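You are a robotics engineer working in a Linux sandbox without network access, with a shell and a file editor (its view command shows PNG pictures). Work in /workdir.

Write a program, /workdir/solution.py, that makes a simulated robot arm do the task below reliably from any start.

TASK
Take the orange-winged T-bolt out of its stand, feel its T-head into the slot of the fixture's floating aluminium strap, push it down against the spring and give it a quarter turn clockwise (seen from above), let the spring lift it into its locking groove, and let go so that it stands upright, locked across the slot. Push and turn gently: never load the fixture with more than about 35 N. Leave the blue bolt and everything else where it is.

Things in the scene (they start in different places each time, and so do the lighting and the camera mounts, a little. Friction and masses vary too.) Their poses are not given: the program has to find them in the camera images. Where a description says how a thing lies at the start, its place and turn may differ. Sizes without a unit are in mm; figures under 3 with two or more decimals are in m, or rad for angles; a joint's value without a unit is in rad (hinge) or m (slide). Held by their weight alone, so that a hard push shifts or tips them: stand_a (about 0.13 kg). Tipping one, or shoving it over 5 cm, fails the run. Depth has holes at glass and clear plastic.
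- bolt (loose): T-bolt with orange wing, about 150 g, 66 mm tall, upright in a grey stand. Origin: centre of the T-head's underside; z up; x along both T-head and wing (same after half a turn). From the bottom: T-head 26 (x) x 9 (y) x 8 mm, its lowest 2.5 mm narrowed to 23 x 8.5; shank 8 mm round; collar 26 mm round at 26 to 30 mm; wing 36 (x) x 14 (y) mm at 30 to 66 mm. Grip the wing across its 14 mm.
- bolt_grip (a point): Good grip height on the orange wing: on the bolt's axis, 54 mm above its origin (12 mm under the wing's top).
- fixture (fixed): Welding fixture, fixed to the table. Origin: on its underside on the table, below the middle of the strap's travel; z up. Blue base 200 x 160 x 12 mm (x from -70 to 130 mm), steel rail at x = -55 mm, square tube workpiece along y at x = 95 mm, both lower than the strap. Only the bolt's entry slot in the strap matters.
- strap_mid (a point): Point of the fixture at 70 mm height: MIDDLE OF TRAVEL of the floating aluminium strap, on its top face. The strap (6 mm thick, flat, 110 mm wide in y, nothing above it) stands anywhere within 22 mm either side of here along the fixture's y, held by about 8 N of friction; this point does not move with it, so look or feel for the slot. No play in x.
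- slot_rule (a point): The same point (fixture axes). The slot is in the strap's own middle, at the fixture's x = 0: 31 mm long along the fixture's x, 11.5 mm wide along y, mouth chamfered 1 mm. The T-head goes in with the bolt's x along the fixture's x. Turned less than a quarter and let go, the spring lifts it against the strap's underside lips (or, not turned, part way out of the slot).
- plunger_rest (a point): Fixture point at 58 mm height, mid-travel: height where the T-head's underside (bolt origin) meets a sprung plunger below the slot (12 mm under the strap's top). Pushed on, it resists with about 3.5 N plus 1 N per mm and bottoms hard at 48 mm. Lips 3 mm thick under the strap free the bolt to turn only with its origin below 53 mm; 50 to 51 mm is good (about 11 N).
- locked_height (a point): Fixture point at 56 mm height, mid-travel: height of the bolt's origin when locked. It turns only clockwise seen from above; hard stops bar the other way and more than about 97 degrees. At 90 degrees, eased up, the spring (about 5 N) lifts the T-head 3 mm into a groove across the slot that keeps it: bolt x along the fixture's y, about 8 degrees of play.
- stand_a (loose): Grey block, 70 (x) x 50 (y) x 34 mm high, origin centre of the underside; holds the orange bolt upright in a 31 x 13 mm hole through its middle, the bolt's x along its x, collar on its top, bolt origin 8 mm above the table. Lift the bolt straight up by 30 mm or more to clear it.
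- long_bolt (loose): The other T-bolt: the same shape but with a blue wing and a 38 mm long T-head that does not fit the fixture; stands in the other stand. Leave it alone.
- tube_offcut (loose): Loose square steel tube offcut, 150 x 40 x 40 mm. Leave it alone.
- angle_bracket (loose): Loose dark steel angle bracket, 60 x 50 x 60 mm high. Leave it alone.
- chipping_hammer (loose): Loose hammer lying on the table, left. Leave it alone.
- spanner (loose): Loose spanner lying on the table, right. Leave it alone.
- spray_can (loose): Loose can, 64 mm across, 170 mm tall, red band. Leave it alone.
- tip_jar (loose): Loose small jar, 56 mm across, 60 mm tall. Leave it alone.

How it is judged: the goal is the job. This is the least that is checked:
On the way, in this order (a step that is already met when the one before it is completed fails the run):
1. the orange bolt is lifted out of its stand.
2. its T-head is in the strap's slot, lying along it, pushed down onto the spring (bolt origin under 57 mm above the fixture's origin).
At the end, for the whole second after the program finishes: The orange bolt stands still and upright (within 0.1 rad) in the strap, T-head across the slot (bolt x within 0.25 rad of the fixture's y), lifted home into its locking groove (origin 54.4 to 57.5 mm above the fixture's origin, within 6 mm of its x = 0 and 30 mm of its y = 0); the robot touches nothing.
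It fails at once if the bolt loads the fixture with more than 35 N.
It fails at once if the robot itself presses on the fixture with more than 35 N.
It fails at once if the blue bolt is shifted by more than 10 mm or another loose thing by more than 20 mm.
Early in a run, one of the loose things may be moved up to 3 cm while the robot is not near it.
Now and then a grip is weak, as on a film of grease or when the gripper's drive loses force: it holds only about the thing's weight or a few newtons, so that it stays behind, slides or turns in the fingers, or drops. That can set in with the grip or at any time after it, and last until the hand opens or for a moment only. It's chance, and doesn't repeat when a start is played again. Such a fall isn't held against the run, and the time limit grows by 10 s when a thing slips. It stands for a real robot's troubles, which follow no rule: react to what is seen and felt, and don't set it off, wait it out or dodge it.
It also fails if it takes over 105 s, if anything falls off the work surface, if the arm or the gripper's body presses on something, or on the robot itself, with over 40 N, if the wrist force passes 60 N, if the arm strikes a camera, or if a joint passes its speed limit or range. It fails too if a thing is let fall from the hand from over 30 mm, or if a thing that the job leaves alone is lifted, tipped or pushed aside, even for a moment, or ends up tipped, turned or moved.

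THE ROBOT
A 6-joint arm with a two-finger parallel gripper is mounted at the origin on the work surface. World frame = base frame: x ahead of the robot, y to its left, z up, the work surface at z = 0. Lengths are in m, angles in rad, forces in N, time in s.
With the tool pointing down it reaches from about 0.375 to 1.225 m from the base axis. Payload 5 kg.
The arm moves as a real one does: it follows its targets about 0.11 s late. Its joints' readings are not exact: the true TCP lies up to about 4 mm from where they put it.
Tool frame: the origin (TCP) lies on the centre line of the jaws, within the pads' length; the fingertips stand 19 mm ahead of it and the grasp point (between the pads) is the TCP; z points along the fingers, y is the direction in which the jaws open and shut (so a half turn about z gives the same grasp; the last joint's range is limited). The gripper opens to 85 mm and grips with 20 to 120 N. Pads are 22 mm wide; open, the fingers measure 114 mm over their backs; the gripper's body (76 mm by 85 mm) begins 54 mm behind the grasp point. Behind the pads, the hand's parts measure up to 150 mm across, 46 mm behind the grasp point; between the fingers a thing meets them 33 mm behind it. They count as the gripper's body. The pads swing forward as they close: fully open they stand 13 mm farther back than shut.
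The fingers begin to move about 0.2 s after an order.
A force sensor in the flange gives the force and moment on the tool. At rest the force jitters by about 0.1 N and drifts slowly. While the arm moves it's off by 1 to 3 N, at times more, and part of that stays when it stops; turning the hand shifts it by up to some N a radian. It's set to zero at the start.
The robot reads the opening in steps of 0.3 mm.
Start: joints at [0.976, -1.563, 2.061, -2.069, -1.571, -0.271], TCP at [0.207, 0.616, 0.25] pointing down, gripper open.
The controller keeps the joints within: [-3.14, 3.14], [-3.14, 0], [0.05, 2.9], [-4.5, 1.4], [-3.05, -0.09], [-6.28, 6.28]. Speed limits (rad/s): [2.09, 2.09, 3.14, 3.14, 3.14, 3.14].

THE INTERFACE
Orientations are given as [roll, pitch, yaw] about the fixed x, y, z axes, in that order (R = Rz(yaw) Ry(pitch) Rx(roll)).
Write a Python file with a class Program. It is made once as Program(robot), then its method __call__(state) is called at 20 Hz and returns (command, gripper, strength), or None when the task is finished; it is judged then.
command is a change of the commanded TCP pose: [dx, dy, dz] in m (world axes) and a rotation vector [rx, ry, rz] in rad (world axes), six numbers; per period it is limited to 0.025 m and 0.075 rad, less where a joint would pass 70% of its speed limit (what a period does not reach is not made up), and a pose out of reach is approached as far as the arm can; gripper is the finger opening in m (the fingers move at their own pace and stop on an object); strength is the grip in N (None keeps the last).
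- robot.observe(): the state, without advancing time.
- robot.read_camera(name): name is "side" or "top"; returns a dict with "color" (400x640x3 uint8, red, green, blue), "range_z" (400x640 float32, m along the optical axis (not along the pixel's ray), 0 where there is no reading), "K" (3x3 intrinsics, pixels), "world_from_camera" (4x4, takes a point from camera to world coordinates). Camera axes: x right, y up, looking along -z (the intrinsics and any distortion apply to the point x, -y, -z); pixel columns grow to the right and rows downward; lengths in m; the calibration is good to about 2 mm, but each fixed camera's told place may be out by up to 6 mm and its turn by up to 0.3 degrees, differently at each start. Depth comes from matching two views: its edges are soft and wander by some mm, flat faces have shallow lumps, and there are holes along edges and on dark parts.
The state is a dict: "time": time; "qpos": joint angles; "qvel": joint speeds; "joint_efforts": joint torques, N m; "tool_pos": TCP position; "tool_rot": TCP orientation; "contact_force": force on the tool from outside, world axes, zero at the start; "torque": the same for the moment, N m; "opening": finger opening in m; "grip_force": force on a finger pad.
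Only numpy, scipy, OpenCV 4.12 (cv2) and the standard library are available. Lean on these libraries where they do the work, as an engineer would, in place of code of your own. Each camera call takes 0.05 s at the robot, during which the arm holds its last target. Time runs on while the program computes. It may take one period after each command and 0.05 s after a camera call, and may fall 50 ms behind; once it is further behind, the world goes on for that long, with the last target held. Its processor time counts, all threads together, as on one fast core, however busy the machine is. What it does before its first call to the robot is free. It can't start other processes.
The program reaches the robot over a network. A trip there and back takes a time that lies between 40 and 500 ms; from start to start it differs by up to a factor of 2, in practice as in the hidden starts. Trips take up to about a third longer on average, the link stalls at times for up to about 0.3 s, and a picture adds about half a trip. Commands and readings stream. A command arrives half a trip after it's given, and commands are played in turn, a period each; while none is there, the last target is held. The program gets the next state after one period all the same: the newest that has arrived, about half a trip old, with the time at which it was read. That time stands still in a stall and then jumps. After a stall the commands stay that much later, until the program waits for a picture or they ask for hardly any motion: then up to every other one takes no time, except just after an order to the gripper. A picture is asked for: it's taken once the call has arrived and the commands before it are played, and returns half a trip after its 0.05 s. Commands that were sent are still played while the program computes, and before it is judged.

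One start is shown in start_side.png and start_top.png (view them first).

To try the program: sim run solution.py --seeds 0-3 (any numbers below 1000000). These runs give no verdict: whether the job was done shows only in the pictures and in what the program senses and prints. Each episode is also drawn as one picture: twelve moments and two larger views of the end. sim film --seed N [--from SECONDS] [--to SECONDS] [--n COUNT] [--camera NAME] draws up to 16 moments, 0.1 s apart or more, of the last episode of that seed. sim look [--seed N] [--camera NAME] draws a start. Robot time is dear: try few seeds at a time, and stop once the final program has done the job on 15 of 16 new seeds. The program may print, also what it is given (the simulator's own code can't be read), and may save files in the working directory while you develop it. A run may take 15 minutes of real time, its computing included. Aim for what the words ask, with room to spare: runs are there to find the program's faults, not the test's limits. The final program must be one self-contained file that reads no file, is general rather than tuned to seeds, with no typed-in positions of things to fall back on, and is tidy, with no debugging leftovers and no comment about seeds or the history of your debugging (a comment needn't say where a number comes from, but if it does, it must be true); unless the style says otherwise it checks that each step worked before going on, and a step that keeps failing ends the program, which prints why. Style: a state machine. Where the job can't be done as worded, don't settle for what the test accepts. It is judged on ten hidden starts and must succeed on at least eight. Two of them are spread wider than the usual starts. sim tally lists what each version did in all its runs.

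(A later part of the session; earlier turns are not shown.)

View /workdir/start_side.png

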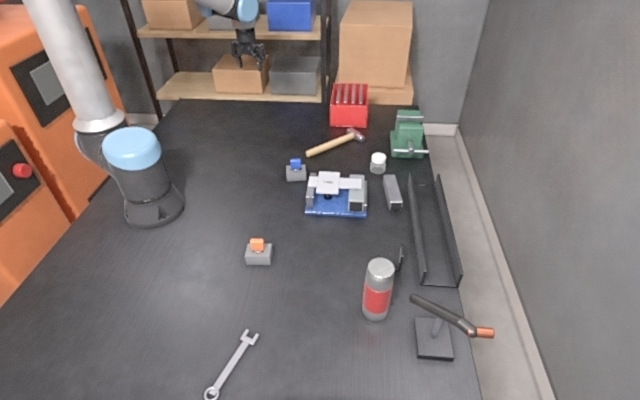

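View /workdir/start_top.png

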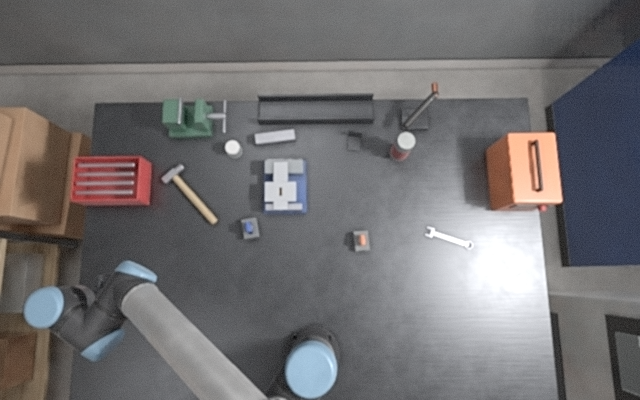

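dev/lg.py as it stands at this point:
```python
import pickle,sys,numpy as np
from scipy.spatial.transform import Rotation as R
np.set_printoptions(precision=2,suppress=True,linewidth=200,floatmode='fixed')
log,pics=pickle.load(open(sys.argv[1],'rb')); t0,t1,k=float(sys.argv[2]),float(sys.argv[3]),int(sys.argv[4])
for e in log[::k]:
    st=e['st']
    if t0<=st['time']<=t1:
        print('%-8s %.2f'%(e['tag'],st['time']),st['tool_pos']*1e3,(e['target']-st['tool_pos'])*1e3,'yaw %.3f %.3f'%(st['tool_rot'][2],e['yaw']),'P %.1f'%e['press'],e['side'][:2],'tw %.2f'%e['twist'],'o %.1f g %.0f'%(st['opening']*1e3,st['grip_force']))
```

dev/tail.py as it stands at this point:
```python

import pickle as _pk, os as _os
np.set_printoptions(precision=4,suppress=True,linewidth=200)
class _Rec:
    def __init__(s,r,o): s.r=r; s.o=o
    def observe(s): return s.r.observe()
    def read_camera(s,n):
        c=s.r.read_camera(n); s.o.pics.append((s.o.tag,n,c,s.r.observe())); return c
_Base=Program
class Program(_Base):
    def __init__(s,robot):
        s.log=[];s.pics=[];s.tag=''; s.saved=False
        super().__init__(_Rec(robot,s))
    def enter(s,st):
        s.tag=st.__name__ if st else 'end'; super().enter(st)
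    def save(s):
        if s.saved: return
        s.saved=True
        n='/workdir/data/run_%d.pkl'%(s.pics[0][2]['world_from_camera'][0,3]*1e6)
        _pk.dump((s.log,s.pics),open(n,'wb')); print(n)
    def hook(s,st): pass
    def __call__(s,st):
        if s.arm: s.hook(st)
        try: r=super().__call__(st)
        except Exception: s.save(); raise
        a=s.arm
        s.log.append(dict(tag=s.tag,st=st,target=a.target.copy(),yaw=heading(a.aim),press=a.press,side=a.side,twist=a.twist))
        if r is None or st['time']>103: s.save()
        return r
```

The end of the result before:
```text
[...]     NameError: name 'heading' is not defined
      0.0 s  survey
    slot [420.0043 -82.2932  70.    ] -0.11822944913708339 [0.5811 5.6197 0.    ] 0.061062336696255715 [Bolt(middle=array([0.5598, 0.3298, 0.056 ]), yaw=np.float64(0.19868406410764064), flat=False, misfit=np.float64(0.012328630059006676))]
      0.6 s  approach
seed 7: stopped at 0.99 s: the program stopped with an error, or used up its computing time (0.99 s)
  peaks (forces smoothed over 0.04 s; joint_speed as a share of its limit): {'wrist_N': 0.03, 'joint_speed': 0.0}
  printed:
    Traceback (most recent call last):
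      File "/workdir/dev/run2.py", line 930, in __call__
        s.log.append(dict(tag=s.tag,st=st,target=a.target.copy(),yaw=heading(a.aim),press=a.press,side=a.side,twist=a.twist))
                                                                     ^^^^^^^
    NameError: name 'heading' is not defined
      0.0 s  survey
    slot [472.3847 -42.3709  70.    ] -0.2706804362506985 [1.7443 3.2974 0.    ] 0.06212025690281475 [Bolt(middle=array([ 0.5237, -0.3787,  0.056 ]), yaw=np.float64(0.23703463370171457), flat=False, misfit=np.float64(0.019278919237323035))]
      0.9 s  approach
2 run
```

```bash
cd /workdir; sed -i 's/yaw=heading(a.aim)/yaw=a.yaw/' dev/tail.py
cat solution.py dev/tail.py dev/tail_probe.py > dev/run.py; sim run dev/run.py --seeds 14-17;  cat solution.py dev/tail.py dev/tail_drop.py > dev/run2.py; sim run dev/run2.py --seeds 6-7
```

```text
seed 14: ran (35.38 s, 0.21 s of it while the program computed)
  peaks (forces smoothed over 0.04 s; joint_speed as a share of its limit): {'wrist_N': 20.56, 'joint_speed': 0.37}
  printed:
      0.0 s  survey
    slot [ 464.408  -125.4941   70.    ] 0.3659970205645233 [-1.931  -7.5364  0.    ] 0.0634336242869884 [Bolt(middle=array([0.5712, 0.2423, 0.056 ]), yaw=np.float64(2.8922263961047188), flat=False, misfit=np.float64(0.01573661935741005))]
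      0.6 s  approach
    cap [-0.0023  0.0065  0.    ]
    moved [ 0.1448 -1.8532  0.    ] 0.030749654369755484 0.03627537254771734
      4.0 s  grasp
      6.5 s  lift
      7.3 s  carry
    cap [-0.0018  0.0039  0.    ]
    inhand [-1.3226  3.0993 -1.2766] 0.08520688510169774
     10.9 s  insert
     15.4 s  push
    TRUTH gap 5.63 off 2.93
    TRUTH gap 2.57 off 1.41
    push -0.0001538033506124914 10.339259785659227 [-1.1605  0.8042 -0.    ]
     25.3 s  turn
    turn 0.10441148155313697 10.240005237885283 [-0.5399 -0.0819 -0.    ] 0.03676196599176619
     29.8 s  seat
    seat 0.005715204586472344 0.004740005237885281 -2.8471978422781525 [ 3.1903 -3.3127 -0.    ] 0.024234911747431184
    GROOVE gap 3.91 off 0.10 vs start -1.36
    /workdir/data/run_297391.pkl
seed 15: ran (37.39 s, 0.14 s of it while the program computed)
  peaks (forces smoothed over 0.04 s; joint_speed as a share of its limit): {'wrist_N': 13.3, 'joint_speed': 0.34}
  printed:
      0.0 s  survey
    slot [651.3203  20.6909  70.    ] -0.4514413792987629 [-3.5903  1.4761  0.    ] 0.06137542369207383 [Bolt(middle=array([0.5048, 0.1965, 0.056 ]), yaw=np.float64(-0.05361085539280353), flat=False, misfit=np.float64(0.02328638962389528))]
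      0.7 s  approach
    cap [ 0.0033 -0.0025  0.    ]
    moved [ 1.093  -1.2266  0.    ] 0.020713430939663782 0.021945717399436404
      4.4 s  grasp
      6.9 s  lift
      7.8 s  carry
    cap [ 0.0044 -0.0033  0.    ]
    inhand [0.1649 0.5435 0.198 ] 0.024967052328657827
     11.2 s  insert
     16.2 s  push
    TRUTH gap 5.47 off 0.25
    TRUTH gap 2.57 off 1.23
    push -4.222737681496003e-05 10.229291758317693 [-1.3535  0.1985 -0.    ]
     26.2 s  turn
    turn 0.10412143949758909 12.121882826446246 [-7.0325  1.6346 -0.    ] 0.11526060280085876
     30.8 s  seat
    seat 0.0061596091409330395 0.006621882826446244 0.42625071397173986 [ 1.569   0.0598 -0.    ] 0.022116911902866382
    GROOVE gap 3.87 off -2.51 vs start -1.44
    /workdir/data/run_297857.pkl
seed 16: ran (66.88 s, 0.21 s of it while the program computed)
  peaks (forces smoothed over 0.04 s; joint_speed as a share of its limit): {'wrist_N': 16.4, 'joint_speed': 0.56}
  printed:
      0.0 s  survey
    slot [573.8979  14.185   70.    ] -0.15523769398706788 [ 7.5436 -9.8973  0.    ] 0.06801293325243096 [Bolt(middle=array([ 0.4931, -0.2519,  0.056 ]), yaw=np.float64(0.7239139724263931), flat=False, misfit=np.float64(0.016621176880214385))]
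      0.8 s  approach
    cap [-0.0093 -0.0004  0.    ]
    moved [-0.1652  0.4001  0.    ] 0.037071687382772514 0.022643651315301196
      6.2 s  grasp
      9.0 s  lift
      9.9 s  carry
    cap [-0.0092 -0.0029  0.    ]
    inhand [0.7077 2.5147 0.7269] 0.07491844609851285
     13.2 s  insert
     16.1 s    the head stands on the strap
     16.1 s  search
     17.4 s  centre
     21.2 s  insert
     22.6 s    the head stands on the strap
     22.6 s  search
     23.6 s  centre
     27.5 s  insert
     28.8 s    the head stands on the strap
     28.8 s  search
     29.9 s  centre
     33.8 s  insert
     35.2 s    the head stands on the strap
     35.2 s  search
     36.2 s  centre
     40.2 s  insert
     41.5 s    the head stands on the strap
     41.5 s  search
     42.5 s  centre
     46.5 s  insert
     47.8 s    the head stands on the strap
     47.8 s  search
     48.9 s  centre
     52.8 s  insert
     54.1 s    the head stands on the strap
     54.1 s  search
     55.1 s  centre
     59.0 s  insert
     60.4 s    the head stands on the strap
     60.4 s  search
     61.5 s  centre
    Giving up after 8 tries of 'insert': the head stands on the strap.
    /workdir/data/run_255061.pkl
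seed 17: ran (39.43 s, 0.2 s of it while the program computed)
  peaks (forces smoothed over 0.04 s; joint_speed as a share of its limit): {'wrist_N': 17.91, 'joint_speed': 0.34}
  printed:
      0.0 s  survey
    slot [534.586  -47.7021  70.    ] -0.13211175878120968 [1.6838 1.3526 0.    ] 0.06418112678933019 [Bolt(middle=array([0.4514, 0.3278, 0.056 ]), yaw=np.float64(0.08677955328471193), flat=False, misfit=np.float64(0.02708746850425667))]
      0.6 s  approach
    cap [-0.0062 -0.001   0.    ]
    moved [-0.0793 -0.9098  0.    ] 0.015060719696915232 0.014641545722168272
      3.5 s  grasp
      6.1 s  lift
      7.0 s  carry
    cap [-0.007   0.0043  0.    ]
    inhand [-1.6943  6.9049 -1.6999] 0.2714313001024299
     10.4 s  insert
     13.8 s    the head stands on the strap
     13.8 s  search
     15.2 s  insert
     18.3 s  push
    TRUTH gap 5.49 off 1.78
    TRUTH gap 2.73 off 4.89
    push -9.281620167946036e-05 10.52786344613996 [-1.54    0.6309 -0.    ]
     27.0 s  turn
    turn 0.10412607710536353 10.727523069287104 [-5.133   0.8564 -0.    ] 0.10871030596153511
     33.7 s  seat
    seat 0.006077569131410707 0.005227523069287102 -0.8317313159057003 [ 2.025  -0.6205 -0.    ] 0.022508231343876223
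    GROOVE gap 3.88 off -4.41 vs start -1.41
    /workdir/data/run_272430.pkl
seed 14 drawn, picture: /workdir/pics/film_32_14.png
seed 15 drawn, picture: /workdir/pics/film_32_15.png
seed 16 drawn, picture: /workdir/pics/film_32_16.png
seed 17 drawn, picture: /workdir/pics/film_32_17.png
4 run
seed 6: stopped at 105.01 s: out of time (105.01 s, 0.35 s of it while the program computed)
  peaks (forces smoothed over 0.04 s; joint_speed as a share of its limit): {'wrist_N': 36.9, 'joint_speed': 0.34}
  printed:
      0.0 s  survey
    slot [420.0043 -82.2932  70.    ] -0.11822944913708339 [0.5811 5.6197 0.    ] 0.061062336696255715 [Bolt(middle=array([0.5598, 0.3298, 0.056 ]), yaw=np.float64(0.19868406410764064), flat=False, misfit=np.float64(0.012328630059006676))]
      0.6 s  approach
    cap [-0.011   0.0015  0.    ]
    moved [-0.558  -1.5228  0.    ] 0.020351554994522042 0.02232882328998005
      3.8 s  grasp
      6.3 s  lift
      7.1 s  carry
    DROP ('carry', 0.4) [0.5722 0.3051 0.1588]
      8.5 s    the bolt has left the hand
      8.5 s  withdraw
     12.2 s  survey
    slot [420.396 -82.298  70.   ] -0.11545524100215797 [0.0818 6.2599 0.    ] 0.024840106043747756 [Bolt(middle=array([0.6011, 0.0922, 0.0198]), yaw=np.float64(6.24), flat=True, misfit=np.float64(0.05172465943060784))]
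     13.2 s  fetch
    cap [-0.0057  0.0025  0.    ]
    take False 0.009840106043747755 [0.6068 0.0897 0.0198]
     24.9 s    the lying bolt could not be gripped
     24.9 s  withdraw
     29.2 s  survey
    slot [420.2095 -82.0566  70.    ] -0.11668956685439617 [0.1469 5.8877 0.    ] 0.024025526680216402 [Bolt(middle=array([0.6011, 0.0903, 0.019 ]), yaw=np.float64(0.0), flat=True, misfit=np.float64(0.05500999891160878))]
     30.2 s  fetch
    cap [-0.0057  0.0025  0.    ]
    take True 0.0008358605213038203 [0.6069 0.0878 0.019 ]
     41.7 s    the lying bolt could not be gripped
     41.7 s  withdraw
     46.1 s  survey
    slot [420.7559 -82.4778  70.    ] -0.1129455491000528 [-0.1672  6.3814  0.    ] 0.024812931679463968 [Bolt(middle=array([0.6015, 0.0877, 0.0198]), yaw=np.float64(0.04), flat=True, misfit=np.float64(0.053995452872029226))]
     47.1 s  fetch
    cap [-0.006   0.0031  0.    ]
    take False 0.0098129316794643 [0.6075 0.0847 0.0198]
     59.0 s    the lying bolt could not be gripped
     59.0 s  withdraw
     63.4 s  survey
    slot [419.9266 -81.9492  70.    ] -0.11201891715577822 [0.2757 5.4877 0.    ] 0.02605687896782427 [Bolt(middle=array([0.6006, 0.0846, 0.0211]), yaw=np.float64(0.08), flat=True, misfit=np.float64(0.05472934166126316))]
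     64.3 s  fetch
    cap [-0.0063  0.0036  0.    ]
    take False 0.011056878967824159 [0.6069 0.0811 0.0211]
     76.1 s    the lying bolt could not be gripped
     76.1 s  withdraw
     80.5 s  survey
    slot [419.9959 -82.6195  70.    ] -0.11679448640519172 [0.2855 6.3381 0.    ] 0.024411531508020556 [Bolt(middle=array([0.6013, 0.0808, 0.0194]), yaw=np.float64(0.12), flat=True, misfit=np.float64(0.05648056901387859))]
     81.4 s  fetch
    cap [-0.006   0.0036  0.    ]
    take True 0.0009298935609126247 [0.6073 0.0772 0.0194]
     92.9 s    the lying bolt could not be gripped
     92.9 s  withdraw
     97.4 s  survey
    slot [420.2903 -82.7248  70.    ] -0.11874812689552458 [0.4317 6.3466 0.    ] 0.02764287941104626 [Bolt(middle=array([0.6024, 0.0763, 0.0226]), yaw=np.float64(0.12), flat=True, misfit=np.float64(0.05659926918853148))]
     98.5 s  fetch
    cap None
    /workdir/data/run_263821.pkl
seed 7: ran (98.97 s, 0.49 s of it while the program computed)
  peaks (forces smoothed over 0.04 s; joint_speed as a share of its limit): {'wrist_N': 59.87, 'joint_speed': 0.39}
  printed:
      0.0 s  survey
    slot [472.3847 -42.3709  70.    ] -0.2706804362506985 [1.7443 3.2974 0.    ] 0.06212025690281475 [Bolt(middle=array([ 0.5237, -0.3787,  0.056 ]), yaw=np.float64(0.23703463370171457), flat=False, misfit=np.float64(0.019278919237323035))]
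      0.9 s  approach
    cap [-0.0039 -0.0014  0.    ]
    moved [-0.1199  0.8708  0.    ] 0.026250361278188254 0.01627152456440381
      6.9 s  grasp
      9.6 s  lift
     10.5 s  carry
    DROP ('carry', 0.4) [ 0.529  -0.3682  0.1589]
     11.8 s    the bolt has left the hand
     11.8 s  withdraw
     15.8 s  survey
    slot [472.3138 -42.0337  70.    ] -0.2724484205065617 [2.2537 2.5973 0.    ] 0.012572293265569856 [Bolt(middle=array([ 0.4968, -0.1886,  0.0076]), yaw=np.float64(1.8800000000000001), flat=True, misfit=np.float64(0.05102049309354325))]
     17.2 s  fetch
    cap [-0.0041 -0.0008  0.    ]
    take True 0.0006463470341593735 [ 0.5009 -0.1878  0.0076]
     35.0 s  lay_out
    lay [ 0.3512 -0.3272  0.02  ] 0.55 1.0163983293135799
     42.9 s  stand_up
    take True -0.0017276557923338052 [ 0.3487 -0.3288  0.01  ]
    standup [ 0.0289 -0.      0.045 ] -1.8432447473014584 -2.5915926535897933 -0.7857963267948966
     55.0 s  insert
     59.1 s    the head stands on the strap
     59.1 s  search
     60.3 s  insert
     64.2 s  set_down
     65.6 s  withdraw
     70.7 s  survey
    slot [472.3138 -42.0337  70.    ] -0.2724484205065617 [2.2537 2.5973 0.    ] 0.11155111887378033 [Bolt(middle=array([ 0.4704, -0.043 ,  0.106 ]), yaw=np.float64(-0.285486989840583), flat=False, misfit=np.float64(0.03286519138021719))]
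     72.0 s  approach
    cap [-0.0036  0.0009  0.    ]
    moved [0.1692 1.0267 0.    ] 0.021673175750193147 0.014265838162428712
     76.5 s  grasp
     79.3 s  push
    push -0.002627378576148587 11.40977215238046 [ 0.1222 -0.1266 -0.    ]
     83.3 s  turn
    turn 0.1018906968903994 10.944971599842894 [-0.562   0.0187 -0.    ] -0.02890217016573072
     87.9 s  seat
    seat 0.007879885378042031 0.005444971599842892 0.4592057260510208 [ 0.9337 -0.5253 -0.    ] -0.03692135892472712
     91.1 s  withdraw
     96.2 s  survey
    slot [472.3138 -42.0337  70.    ] -0.2724484205065617 [2.2537 2.5973 0.    ] 0.1088562331237608 [Bolt(middle=array([ 0.4699, -0.046 ,  0.106 ]), yaw=np.float64(1.2800517842388421), flat=False, misfit=np.float64(0.026985760479513822))]
    The bolt stands locked across the slot.
    /workdir/data/run_253033.pkl
seed 6 drawn, picture: /workdir/pics/film_34_6.png
seed 7 drawn, picture: /workdir/pics/film_34_7.png
2 run
```

```bash
cd /workdir; python3 dev/lg.py data/run_255061.pkl 14.5 24 3; echo; python3 - <<'E'
import pickle,numpy as np
np.set_printoptions(precision=1,suppress=True,linewidth=200)
for n in ('253033','263821','297391'):
    log,_=pickle.load(open(f'data/run_{n}.pkl','rb'))
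    F=np.array([e['st']['contact_force'] for e in log]);m=np.linalg.norm(F,axis=1);i=m.argmax();print(n)
    for e in log[i-24:i+12:2]: print(e['tag'],'%.2f'%e['st']['time'],e['st']['tool_pos']*1e3,e['target']*1e3,e['st']['contact_force'],e['st']['torque'],'%.1f'%(e['st']['opening']*1e3),'%.2f'%e['yaw'])
E
sim film --seed 7 --from 33 --to 66 --n 16
```

View /workdir/pics/film_34_6.png

```text
insert   14.51 [583.01  17.12 126.32] [ 0.12 -0.03 -1.38] yaw -0.155 -0.155 P -0.0 [-0.03  0.01] tw -0.00 o 13.1 g 59
insert   14.66 [583.01  17.12 125.69] [ 0.11 -0.03 -1.40] yaw -0.155 -0.155 P -0.2 [-0.03  0.01] tw -0.01 o 13.1 g 59
insert   14.80 [583.01  17.12 125.03] [ 0.11 -0.03 -1.40] yaw -0.155 -0.155 P -0.3 [-0.03 -0.01] tw -0.00 o 13.1 g 59
insert   14.96 [583.01  17.12 124.30] [ 0.12 -0.04 -1.40] yaw -0.155 -0.155 P 0.0 [-0.04 -0.02] tw -0.00 o 13.1 g 59
insert   15.10 [583.12  17.09 123.78] [ 0.01 -0.00 -1.40] yaw -0.155 -0.155 P 4.0 [-0.53  0.12] tw -0.00 o 13.1 g 59
insert   15.24 [583.51  16.99 123.54] [-0.38  0.10 -0.70] yaw -0.155 -0.155 P 11.4 [-1.05  0.23] tw -0.00 o 13.1 g 60
insert   15.41 [583.97  16.87 123.40] [-0.87  0.23 -0.70] yaw -0.155 -0.155 P 18.0 [-1.92  0.50] tw 0.00 o 13.1 g 61
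insert   15.56 [583.92  16.87 123.58] [-0.84  0.23 -0.70] yaw -0.155 -0.155 P 11.1 [ 0.82 -0.17] tw 0.00 o 13.1 g 60
insert   15.70 [583.92  16.87 123.55] [-0.84  0.23 -0.70] yaw -0.155 -0.155 P 12.2 [ 0.58 -0.11] tw 0.01 o 13.1 g 61
insert   15.83 [583.88  16.87 123.60] [-0.79  0.22 -0.70] yaw -0.155 -0.155 P 9.5 [ 1.57 -0.33] tw -0.00 o 13.1 g 60
insert   16.01 [583.86  16.89 123.61] [-0.72  0.20 -0.70] yaw -0.155 -0.155 P 9.6 [ 1.83 -0.39] tw -0.00 o 13.1 g 60
search   16.15 [583.84  16.89 123.62] [-0.69  0.20 -0.30] yaw -0.155 -0.155 P 9.5 [ 1.44 -0.31] tw -0.00 o 13.1 g 60
search   16.30 [583.85  16.88 123.62] [-0.69  0.20 -0.30] yaw -0.155 -0.155 P 9.4 [ 1.24 -0.27] tw -0.01 o 13.1 g 60
search   16.46 [583.66  16.93 123.74] [-0.50  0.15 -0.42] yaw -0.155 -0.155 P 6.0 [ 1.07 -0.25] tw -0.00 o 13.1 g 60
search   16.60 [583.59  16.96 123.75] [-0.34  0.71 -0.43] yaw -0.155 -0.155 P 5.7 [ 1.04 -0.23] tw -0.00 o 13.1 g 60
search   16.73 [583.59  16.96 123.74] [-0.20  1.61 -0.42] yaw -0.155 -0.155 P 5.3 [ 1.07 -0.24] tw -0.01 o 13.1 g 60
search   16.91 [583.62  17.37 123.72] [-0.16  1.64 -0.40] yaw -0.155 -0.155 P 6.6 [ 0.08 -1.13] tw -0.01 o 13.1 g 60
search   17.05 [583.72  18.15 123.71] [-0.15  1.62 -0.39] yaw -0.155 -0.155 P 6.3 [ 0.04 -1.07] tw -0.02 o 13.1 g 60
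search   17.21 [583.82  18.74 123.71] [-0.15  1.64 -0.39] yaw -0.155 -0.155 P 6.4 [ 0.03 -1.12] tw -0.01 o 13.1 g 60
centre   17.36 [583.92  19.21 123.74] [-0.54 -0.73  0.30] yaw -0.155 -0.155 P 6.1 [-1.06 -6.31] tw -0.02 o 13.1 g 60
centre   17.51 [584.00  19.68 123.74] [-0.63 -1.19  0.30] yaw -0.156 -0.155 P 6.2 [-1.55 -8.40] tw -0.02 o 13.1 g 60
centre   17.65 [583.76  19.20 123.93] [-0.39 -0.71  0.11] yaw -0.155 -0.155 P 1.6 [ 0.31 -0.49] tw 0.02 o 13.1 g 59
centre   17.81 [583.35  18.55 123.98] [ 0.92 -0.21  0.06] yaw -0.155 -0.155 P 0.5 [0.13 0.09] tw 0.01 o 13.1 g 59
centre   17.96 [583.37  18.50 123.98] [ 1.38 -0.23  0.06] yaw -0.155 -0.155 P 0.7 [-0.13  0.07] tw 0.00 o 13.1 g 59
centre   18.10 [584.01  18.43 123.99] [ 1.38 -0.26  0.05] yaw -0.155 -0.155 P 0.8 [-0.15  0.07] tw -0.00 o 13.1 g 59
centre   18.26 [584.65  18.30 124.01] [ 1.38 -0.23  0.03] yaw -0.155 -0.155 P 1.0 [-0.18  0.05] tw -0.00 o 13.1 g 59
centre   18.41 [585.22  18.21 124.01] [ 1.38 -0.23  0.03] yaw -0.155 -0.155 P 1.6 [-0.24  0.04] tw -0.01 o 13.1 g 59
centre   18.55 [585.85  18.09 124.02] [ 1.38 -0.21  0.02] yaw -0.155 -0.155 P 1.3 [-0.19  0.06] tw -0.01 o 13.1 g 59
centre   18.68 [586.33  18.03 124.02] [ 1.38 -0.22  0.01] yaw -0.155 -0.155 P 1.4 [-0.29  0.05] tw -0.00 o 13.1 g 59
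centre   18.83 [587.00  17.92 124.02] [ 1.38 -0.22  0.02] yaw -0.155 -0.155 P 0.9 [-0.23  0.07] tw -0.01 o 13.1 g 59
centre   19.01 [587.61  17.83 124.03] [ 1.38 -0.23  0.01] yaw -0.155 -0.155 P 1.2 [-0.32  0.07] tw -0.02 o 13.1 g 59
centre   19.12 [588.06  17.75 124.04] [ 1.38 -0.21 -0.00] yaw -0.155 -0.155 P 1.6 [-0.33  0.08] tw -0.01 o 13.1 g 59
centre   19.30 [588.78  17.64 124.04] [ 1.38 -0.22 -0.00] yaw -0.155 -0.155 P 1.5 [-0.34  0.07] tw -0.01 o 13.1 g 59
centre   19.43 [589.28  17.56 124.05] [ 1.38 -0.21 -0.01] yaw -0.155 -0.155 P 1.7 [-0.36  0.10] tw -0.02 o 13.1 g 59
centre   19.60 [589.99  17.45 124.06] [ 1.38 -0.21 -0.02] yaw -0.155 -0.155 P 1.8 [-0.34  0.10] tw -0.01 o 13.1 g 59
centre   19.76 [590.65  17.35 124.06] [ 1.38 -0.22 -0.02] yaw -0.155 -0.155 P 1.9 [-0.39  0.06] tw -0.00 o 13.1 g 59
centre   19.91 [591.31  17.24 124.07] [ 1.38 -0.22 -0.03] yaw -0.155 -0.155 P 2.4 [-0.35  0.08] tw -0.01 o 13.1 g 59
centre   20.06 [591.95  17.14 124.07] [ 1.38 -0.21 -0.03] yaw -0.155 -0.155 P 1.9 [-0.36  0.11] tw -0.01 o 13.1 g 59
centre   20.21 [592.59  17.04 124.08] [ 1.38 -0.21 -0.04] yaw -0.155 -0.155 P 2.1 [-0.41  0.10] tw -0.01 o 13.1 g 59
centre   20.34 [593.16  16.95 124.09] [ 1.38 -0.21 -0.05] yaw -0.155 -0.155 P 2.5 [-0.44  0.10] tw -0.01 o 13.1 g 59
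centre   20.49 [593.80  16.85 124.09] [ 1.38 -0.22 -0.05] yaw -0.155 -0.155 P 2.6 [-0.45  0.07] tw -0.00 o 13.1 g 59
centre   20.66 [594.48  16.74 124.10] [-1.15  0.19 -0.06] yaw -0.155 -0.155 P 2.5 [-0.49  0.08] tw -0.00 o 13.1 g 59
centre   20.80 [595.07  16.66 124.09] [-10.54   1.65  -0.06] yaw -0.155 -0.155 P 3.1 [-0.51  0.09] tw -0.01 o 13.1 g 59
centre   20.95 [594.17  16.71 124.11] [-10.79   1.78  -0.07] yaw -0.155 -0.155 P 0.4 [ 0.53 -0.09] tw 0.00 o 13.1 g 59
centre   21.11 [586.46  18.01 124.02] [-3.08  0.48  0.02] yaw -0.155 -0.155 P 0.6 [0.09 0.06] tw 0.00 o 13.1 g 59
insert   21.25 [583.57  18.49 123.99] [-0.19 -0.00 -0.25] yaw -0.155 -0.155 P 0.2 [ 0.10 -0.03] tw 0.01 o 13.1 g 59
insert   21.40 [583.34  18.50 123.99] [ 0.04 -0.02 -1.15] yaw -0.155 -0.155 P 0.1 [ 0.20 -0.02] tw 0.01 o 13.1 g 59
insert   21.55 [583.37  18.49 123.85] [ 0.01 -0.01 -1.40] yaw -0.155 -0.155 P 2.9 [-0.36  0.06] tw 0.02 o 13.1 g 59
insert   21.71 [583.82  18.37 123.49] [-0.44  0.12 -0.70] yaw -0.155 -0.155 P 12.9 [-1.26  0.32] tw 0.01 o 13.1 g 60
insert   21.84 [584.15  18.28 123.42] [-0.81  0.21 -0.70] yaw -0.155 -0.155 P 16.7 [-2.10  0.46] tw -0.00 o 13.1 g 61
insert   22.00 [584.21  18.26 123.59] [-0.87  0.24 -0.70] yaw -0.155 -0.155 P 10.8 [ 1.37 -0.27] tw 0.01 o 13.1 g 60
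insert   22.12 [584.20  18.25 123.58] [-0.84  0.24 -0.70] yaw -0.155 -0.155 P 10.9 [ 1.38 -0.24] tw -0.00 o 13.1 g 61
insert   22.30 [584.13  18.28 123.62] [-0.73  0.21 -0.70] yaw -0.155 -0.155 P 9.6 [ 1.81 -0.40] tw -0.01 o 13.1 g 60
insert   22.46 [584.13  18.28 123.63] [-0.68  0.19 -0.70] yaw -0.155 -0.155 P 9.4 [ 1.82 -0.37] tw -0.01 o 13.1 g 60
search   22.60 [584.15  18.27 123.64] [-0.67  0.20 -0.30] yaw -0.155 -0.155 P 8.9 [ 1.76 -0.33] tw -0.00 o 13.1 g 60
search   22.74 [584.17  18.27 123.65] [-0.69  0.19 -0.30] yaw -0.155 -0.155 P 9.2 [ 1.48 -0.29] tw -0.01 o 13.1 g 60
search   22.90 [584.08  18.30 123.74] [-0.60  0.17 -0.40] yaw -0.155 -0.155 P 6.6 [ 1.19 -0.27] tw -0.00 o 13.1 g 60
search   23.04 [583.91  18.34 123.75] [-0.34  0.72 -0.41] yaw -0.155 -0.155 P 5.3 [ 1.12 -0.25] tw -0.01 o 13.1 g 60
search   23.21 [583.91  18.35 123.76] [-0.20  1.60 -0.41] yaw -0.155 -0.155 P 5.5 [ 1.19 -0.24] tw -0.01 o 13.1 g 60
search   23.33 [583.93  18.66 123.75] [-0.17  1.65 -0.41] yaw -0.155 -0.155 P 5.9 [ 0.20 -1.08] tw -0.01 o 13.1 g 60
search   23.50 [584.04  19.44 123.75] [-0.16  1.61 -0.40] yaw -0.155 -0.155 P 6.1 [-0.52 -4.33] tw -0.00 o 13.1 g 60
centre   23.66 [584.11  19.76 123.75] [-0.56 -0.81  0.30] yaw -0.155 -0.155 P 6.6 [-1.20 -7.47] tw 0.00 o 13.1 g 60
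centre   23.81 [584.21  20.27 123.76] [-0.65 -1.32  0.29] yaw -0.156 -0.155 P 6.1 [-1.44 -8.32] tw -0.01 o 13.1 g 60
centre   23.96 [583.67  19.28 123.98] [ 0.18 -0.38  0.08] yaw -0.155 -0.155 P 0.5 [0.15 0.08] tw 0.01 o 13.1 g 59

253033
fetch 32.73 [ 500.9 -187.8   17.9] [ 500.9 -187.8   16.6] [-5.1 -4.9  0.2] [-0.1  0.1 -0.1] 56.0 -1.26
fetch 32.81 [ 500.9 -187.8   17.6] [ 500.9 -187.8   16.2] [-4.9 -5.3  0. ] [-0.1  0.1 -0.1] 56.0 -1.26
fetch 32.91 [ 500.9 -187.8   17.3] [ 500.9 -187.8   15.9] [-5.3 -5.2  0.6] [-0.1  0.1 -0.1] 56.0 -1.26
fetch 33.02 [ 500.9 -187.8   16.9] [ 500.9 -187.8   15.5] [-5.1 -5.2  0.7] [-0.1  0.1 -0.1] 56.0 -1.26
fetch 33.12 [ 500.9 -187.8   16.4] [ 500.9 -187.8   15. ] [-5.4 -5.2  0.3] [-0.1  0.1 -0.1] 56.0 -1.26
fetch 33.23 [ 500.9 -187.8   16.1] [ 500.9 -187.8   14.7] [-4.8 -5.   0.5] [-0.1  0.1 -0.1] 56.0 -1.26
fetch 33.33 [ 500.9 -187.8   15.7] [ 500.9 -187.8   14.3] [-4.7 -5.4  0.3] [-0.1  0.1 -0.1] 56.0 -1.26
fetch 33.42 [ 500.9 -187.8   15.3] [ 500.9 -187.8   13.9] [-4.1 -4.7  0.2] [-0.1  0.1 -0.1] 56.0 -1.26
fetch 33.52 [ 500.9 -187.8   14.9] [ 500.9 -187.8   13.5] [-4.7 -5.6  0.4] [-0.1  0.1 -0.1] 56.0 -1.26
fetch 33.61 [ 500.9 -187.8   14.5] [ 500.9 -187.8   13.1] [-4.7 -5.2  0.2] [-0.1  0.1 -0.1] 56.0 -1.26
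fetch 33.73 [ 500.9 -187.8   14.1] [ 500.9 -187.8   15.3] [-9.8 -1.2 14.6] [ 1.   1.7 -0.1] 56.0 -1.26
fetch 33.82 [ 501.  -187.9   14. ] [ 500.9 -187.8   18.6] [-18.1   4.5  35.1] [ 2.6  4.2 -0.2] 56.0 -1.26
fetch 33.92 [ 501.  -187.9   13.9] [ 500.9 -187.8   18.6] [-25.6   9.8  53.2] [ 4.   6.4 -0.2] 56.0 -1.26
fetch 34.02 [ 500.9 -187.8   14.3] [ 500.9 -187.8   18.6] [-5.4 -4.6 -0.2] [ 0.   0.2 -0.1] 56.0 -1.26
fetch 34.12 [ 500.9 -187.8   16.8] [ 500.9 -187.8   18.6] [-5.5 -5.2  1. ] [-0.1  0.1 -0.1] 56.0 -1.26
fetch 34.23 [ 501.  -187.8   18.4] [ 500.9 -187.8   18.6] [-5.  -5.1  0.4] [-0.1  0.1 -0.1] 56.0 -1.26
fetch 34.31 [ 500.9 -187.8   18.6] [ 500.9 -187.8   18.6] [-4.9 -5.  -0.4] [-0.1  0.1 -0.1] 56.0 -1.26
fetch 34.42 [ 500.9 -187.8   18.7] [ 500.9 -187.8   18.6] [-4.8 -5.2 -0.3] [-0.1  0.1 -0.1] 56.0 -1.26
263821
fetch 39.36 [606.9  87.8  19.7] [606.9  87.8  18.3] [ 3.4 -6.2  0.3] [-0.2 -0.1  0.2] 56.0 0.00
fetch 39.47 [606.9  87.8  19.2] [606.9  87.8  17.8] [ 3.1 -6.   0.9] [-0.2 -0.1  0.2] 56.0 0.00
fetch 39.56 [606.9  87.8  18.7] [606.9  87.8  17.3] [ 2.9 -5.8  0.4] [-0.2 -0.1  0.2] 56.0 0.00
fetch 39.66 [606.9  87.8  18.2] [606.9  87.8  16.8] [ 3.2 -6.1  0.6] [-0.2 -0.1  0.2] 56.0 0.00
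fetch 39.77 [606.9  87.8  17.6] [606.9  87.8  16.3] [ 3.2 -6.1  0.3] [-0.2 -0.1  0.2] 56.0 0.00
fetch 39.85 [606.9  87.8  17.2] [606.9  87.8  15.8] [ 3.4 -6.3  0.6] [-0.2 -0.1  0.2] 56.0 0.00
fetch 39.97 [606.9  87.8  16.6] [606.9  87.8  15.2] [ 3.8 -5.9  0.6] [-0.2 -0.1  0.2] 56.0 0.00
fetch 40.06 [606.9  87.8  16.1] [606.9  87.8  14.7] [ 3.5 -6.6  0.5] [-0.2 -0.1  0.2] 56.0 0.00
fetch 40.16 [606.9  87.8  15.6] [606.9  87.8  14.2] [ 3.6 -6.3  1.2] [-0.2 -0.1  0.2] 56.0 0.00
fetch 40.26 [606.9  87.8  15.1] [606.9  87.8  13.7] [ 3.7 -6.1  0.9] [-0.2 -0.1  0.2] 56.0 0.00
fetch 40.36 [606.9  87.8  14.6] [606.9  87.8  13.2] [ 3.8 -6.   0.7] [-0.2 -0.1  0.2] 56.0 0.00
fetch 40.46 [607.   87.8  14.3] [606.9  87.8  17.7] [-6.7 -5.9 20.6] [0.4 2.8 0.5] 56.0 0.00
fetch 40.56 [607.   87.8  14.1] [606.9  87.8  18.8] [-15.8  -6.3  38. ] [0.8 5.3 0.7] 56.0 0.00
fetch 40.66 [606.8  87.8  15.4] [606.9  87.8  18.8] [ 3.8 -5.7 -0.1] [-0.2 -0.1  0.2] 56.0 0.00
fetch 40.75 [606.9  87.8  17.8] [606.9  87.8  18.8] [ 3.2 -5.9 -0.4] [-0.2 -0.1  0.2] 56.0 0.00
fetch 40.87 [607.   87.8  18.8] [606.9  87.8  18.8] [ 3.9 -5.7 -0.2] [-0.1 -0.1  0.2] 56.0 0.00
fetch 40.95 [606.9  87.8  18.8] [606.9  87.8  18.8] [ 3.6 -6.3 -0.5] [-0.1 -0.1  0.2] 56.0 0.00
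fetch 41.06 [606.9  87.8  18.8] [606.9  87.8  18.8] [ 3.6 -6.3 -0.7] [-0.1 -0.1  0.2] 56.0 0.00
297391
seat 30.93 [ 467.6 -128.1  107.3] [ 467.2 -127.8  107.7] [1.3 1.1 6. ] [-0.1 -0.2  0. ] 13.1 -1.20
seat 31.03 [ 467.6 -128.1  107.6] [ 467.2 -127.8  108.1] [1.1 0.6 5.3] [-0.2 -0.2  0. ] 13.1 -1.20
seat 31.14 [ 467.6 -128.1  107.9] [ 467.2 -127.8  108.4] [1.3 0.8 5.7] [-0.2 -0.2  0. ] 13.1 -1.20
seat 31.24 [ 467.5 -128.1  108.2] [ 467.2 -127.8  108.7] [1.  0.7 4.5] [-0.3 -0.2  0. ] 13.1 -1.20
seat 31.32 [ 467.5 -128.1  108.5] [ 467.2 -127.8  109. ] [0.8 0.2 3.7] [-0.3 -0.2  0. ] 13.1 -1.20
seat 31.45 [ 467.5 -128.1  108.8] [ 467.2 -127.8  109.4] [1.5 0.1 4.2] [-0.3 -0.3  0. ] 13.1 -1.20
seat 31.54 [ 467.5 -128.1  109.1] [ 467.2 -127.8  109.7] [1.5 0.1 3.9] [-0.4 -0.3  0. ] 13.1 -1.20
seat 31.65 [ 467.5 -128.1  109.5] [ 467.2 -127.8  110. ] [1.2 0.7 3.8] [-0.4 -0.3  0. ] 13.1 -1.20
seat 31.75 [ 467.5 -128.1  109.8] [ 467.2 -127.8  110.3] [1.8 0.1 3.1] [-0.4 -0.3  0. ] 13.1 -1.20
seat 31.84 [ 467.5 -128.1  110.1] [ 467.2 -127.8  110.8] [2.2 0.1 0.2] [-0.6 -0.5  0. ] 13.1 -1.20
truth2 31.92 [ 467.4 -128.   110.2] [ 467.2 -127.8  109.3] [ 4.1 -2.2 -6.4] [-1.2 -1.2  0. ] 13.1 -1.20
truth2 31.92 [ 467.4 -128.   110.2] [ 467.2 -127.8  109.3] [ 4.1 -2.2 -6.4] [-1.2 -1.2  0. ] 13.1 -1.20
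truth2 32.14 [ 467.  -127.7  110.3] [ 467.2 -127.8  109.3] [  7.8  -4.2 -19.3] [-1.7 -2.3  0. ] 13.1 -1.20
truth2 32.25 [ 467.2 -127.9  109.9] [ 467.2 -127.8  109.3] [-0.1  1.2  3.2] [-0.1  0.2  0. ] 13.1 -1.20
truth2 32.34 [ 467.3 -128.   109.6] [ 467.2 -127.8  109.3] [-0.6  1.5  3.5] [-0.1  0.3  0. ] 13.1 -1.20
truth2 32.44 [ 467.3 -128.   109.5] [ 467.7 -127.6  109.3] [-0.5  1.5  3.8] [-0.   0.3  0. ] 13.1 -1.20
truth2 32.54 [ 467.3 -128.   109.5] [ 468.3 -127.4  109.3] [-0.8  1.4  3.6] [-0.   0.3  0. ] 13.1 -1.20
truth2 32.64 [ 467.5 -127.9  109.5] [ 468.7 -127.2  109.3] [-0.8  1.6  3.5] [-0.   0.3  0. ] 13.1 -1.20
picture: /workdir/pics/part_0_7.png
```

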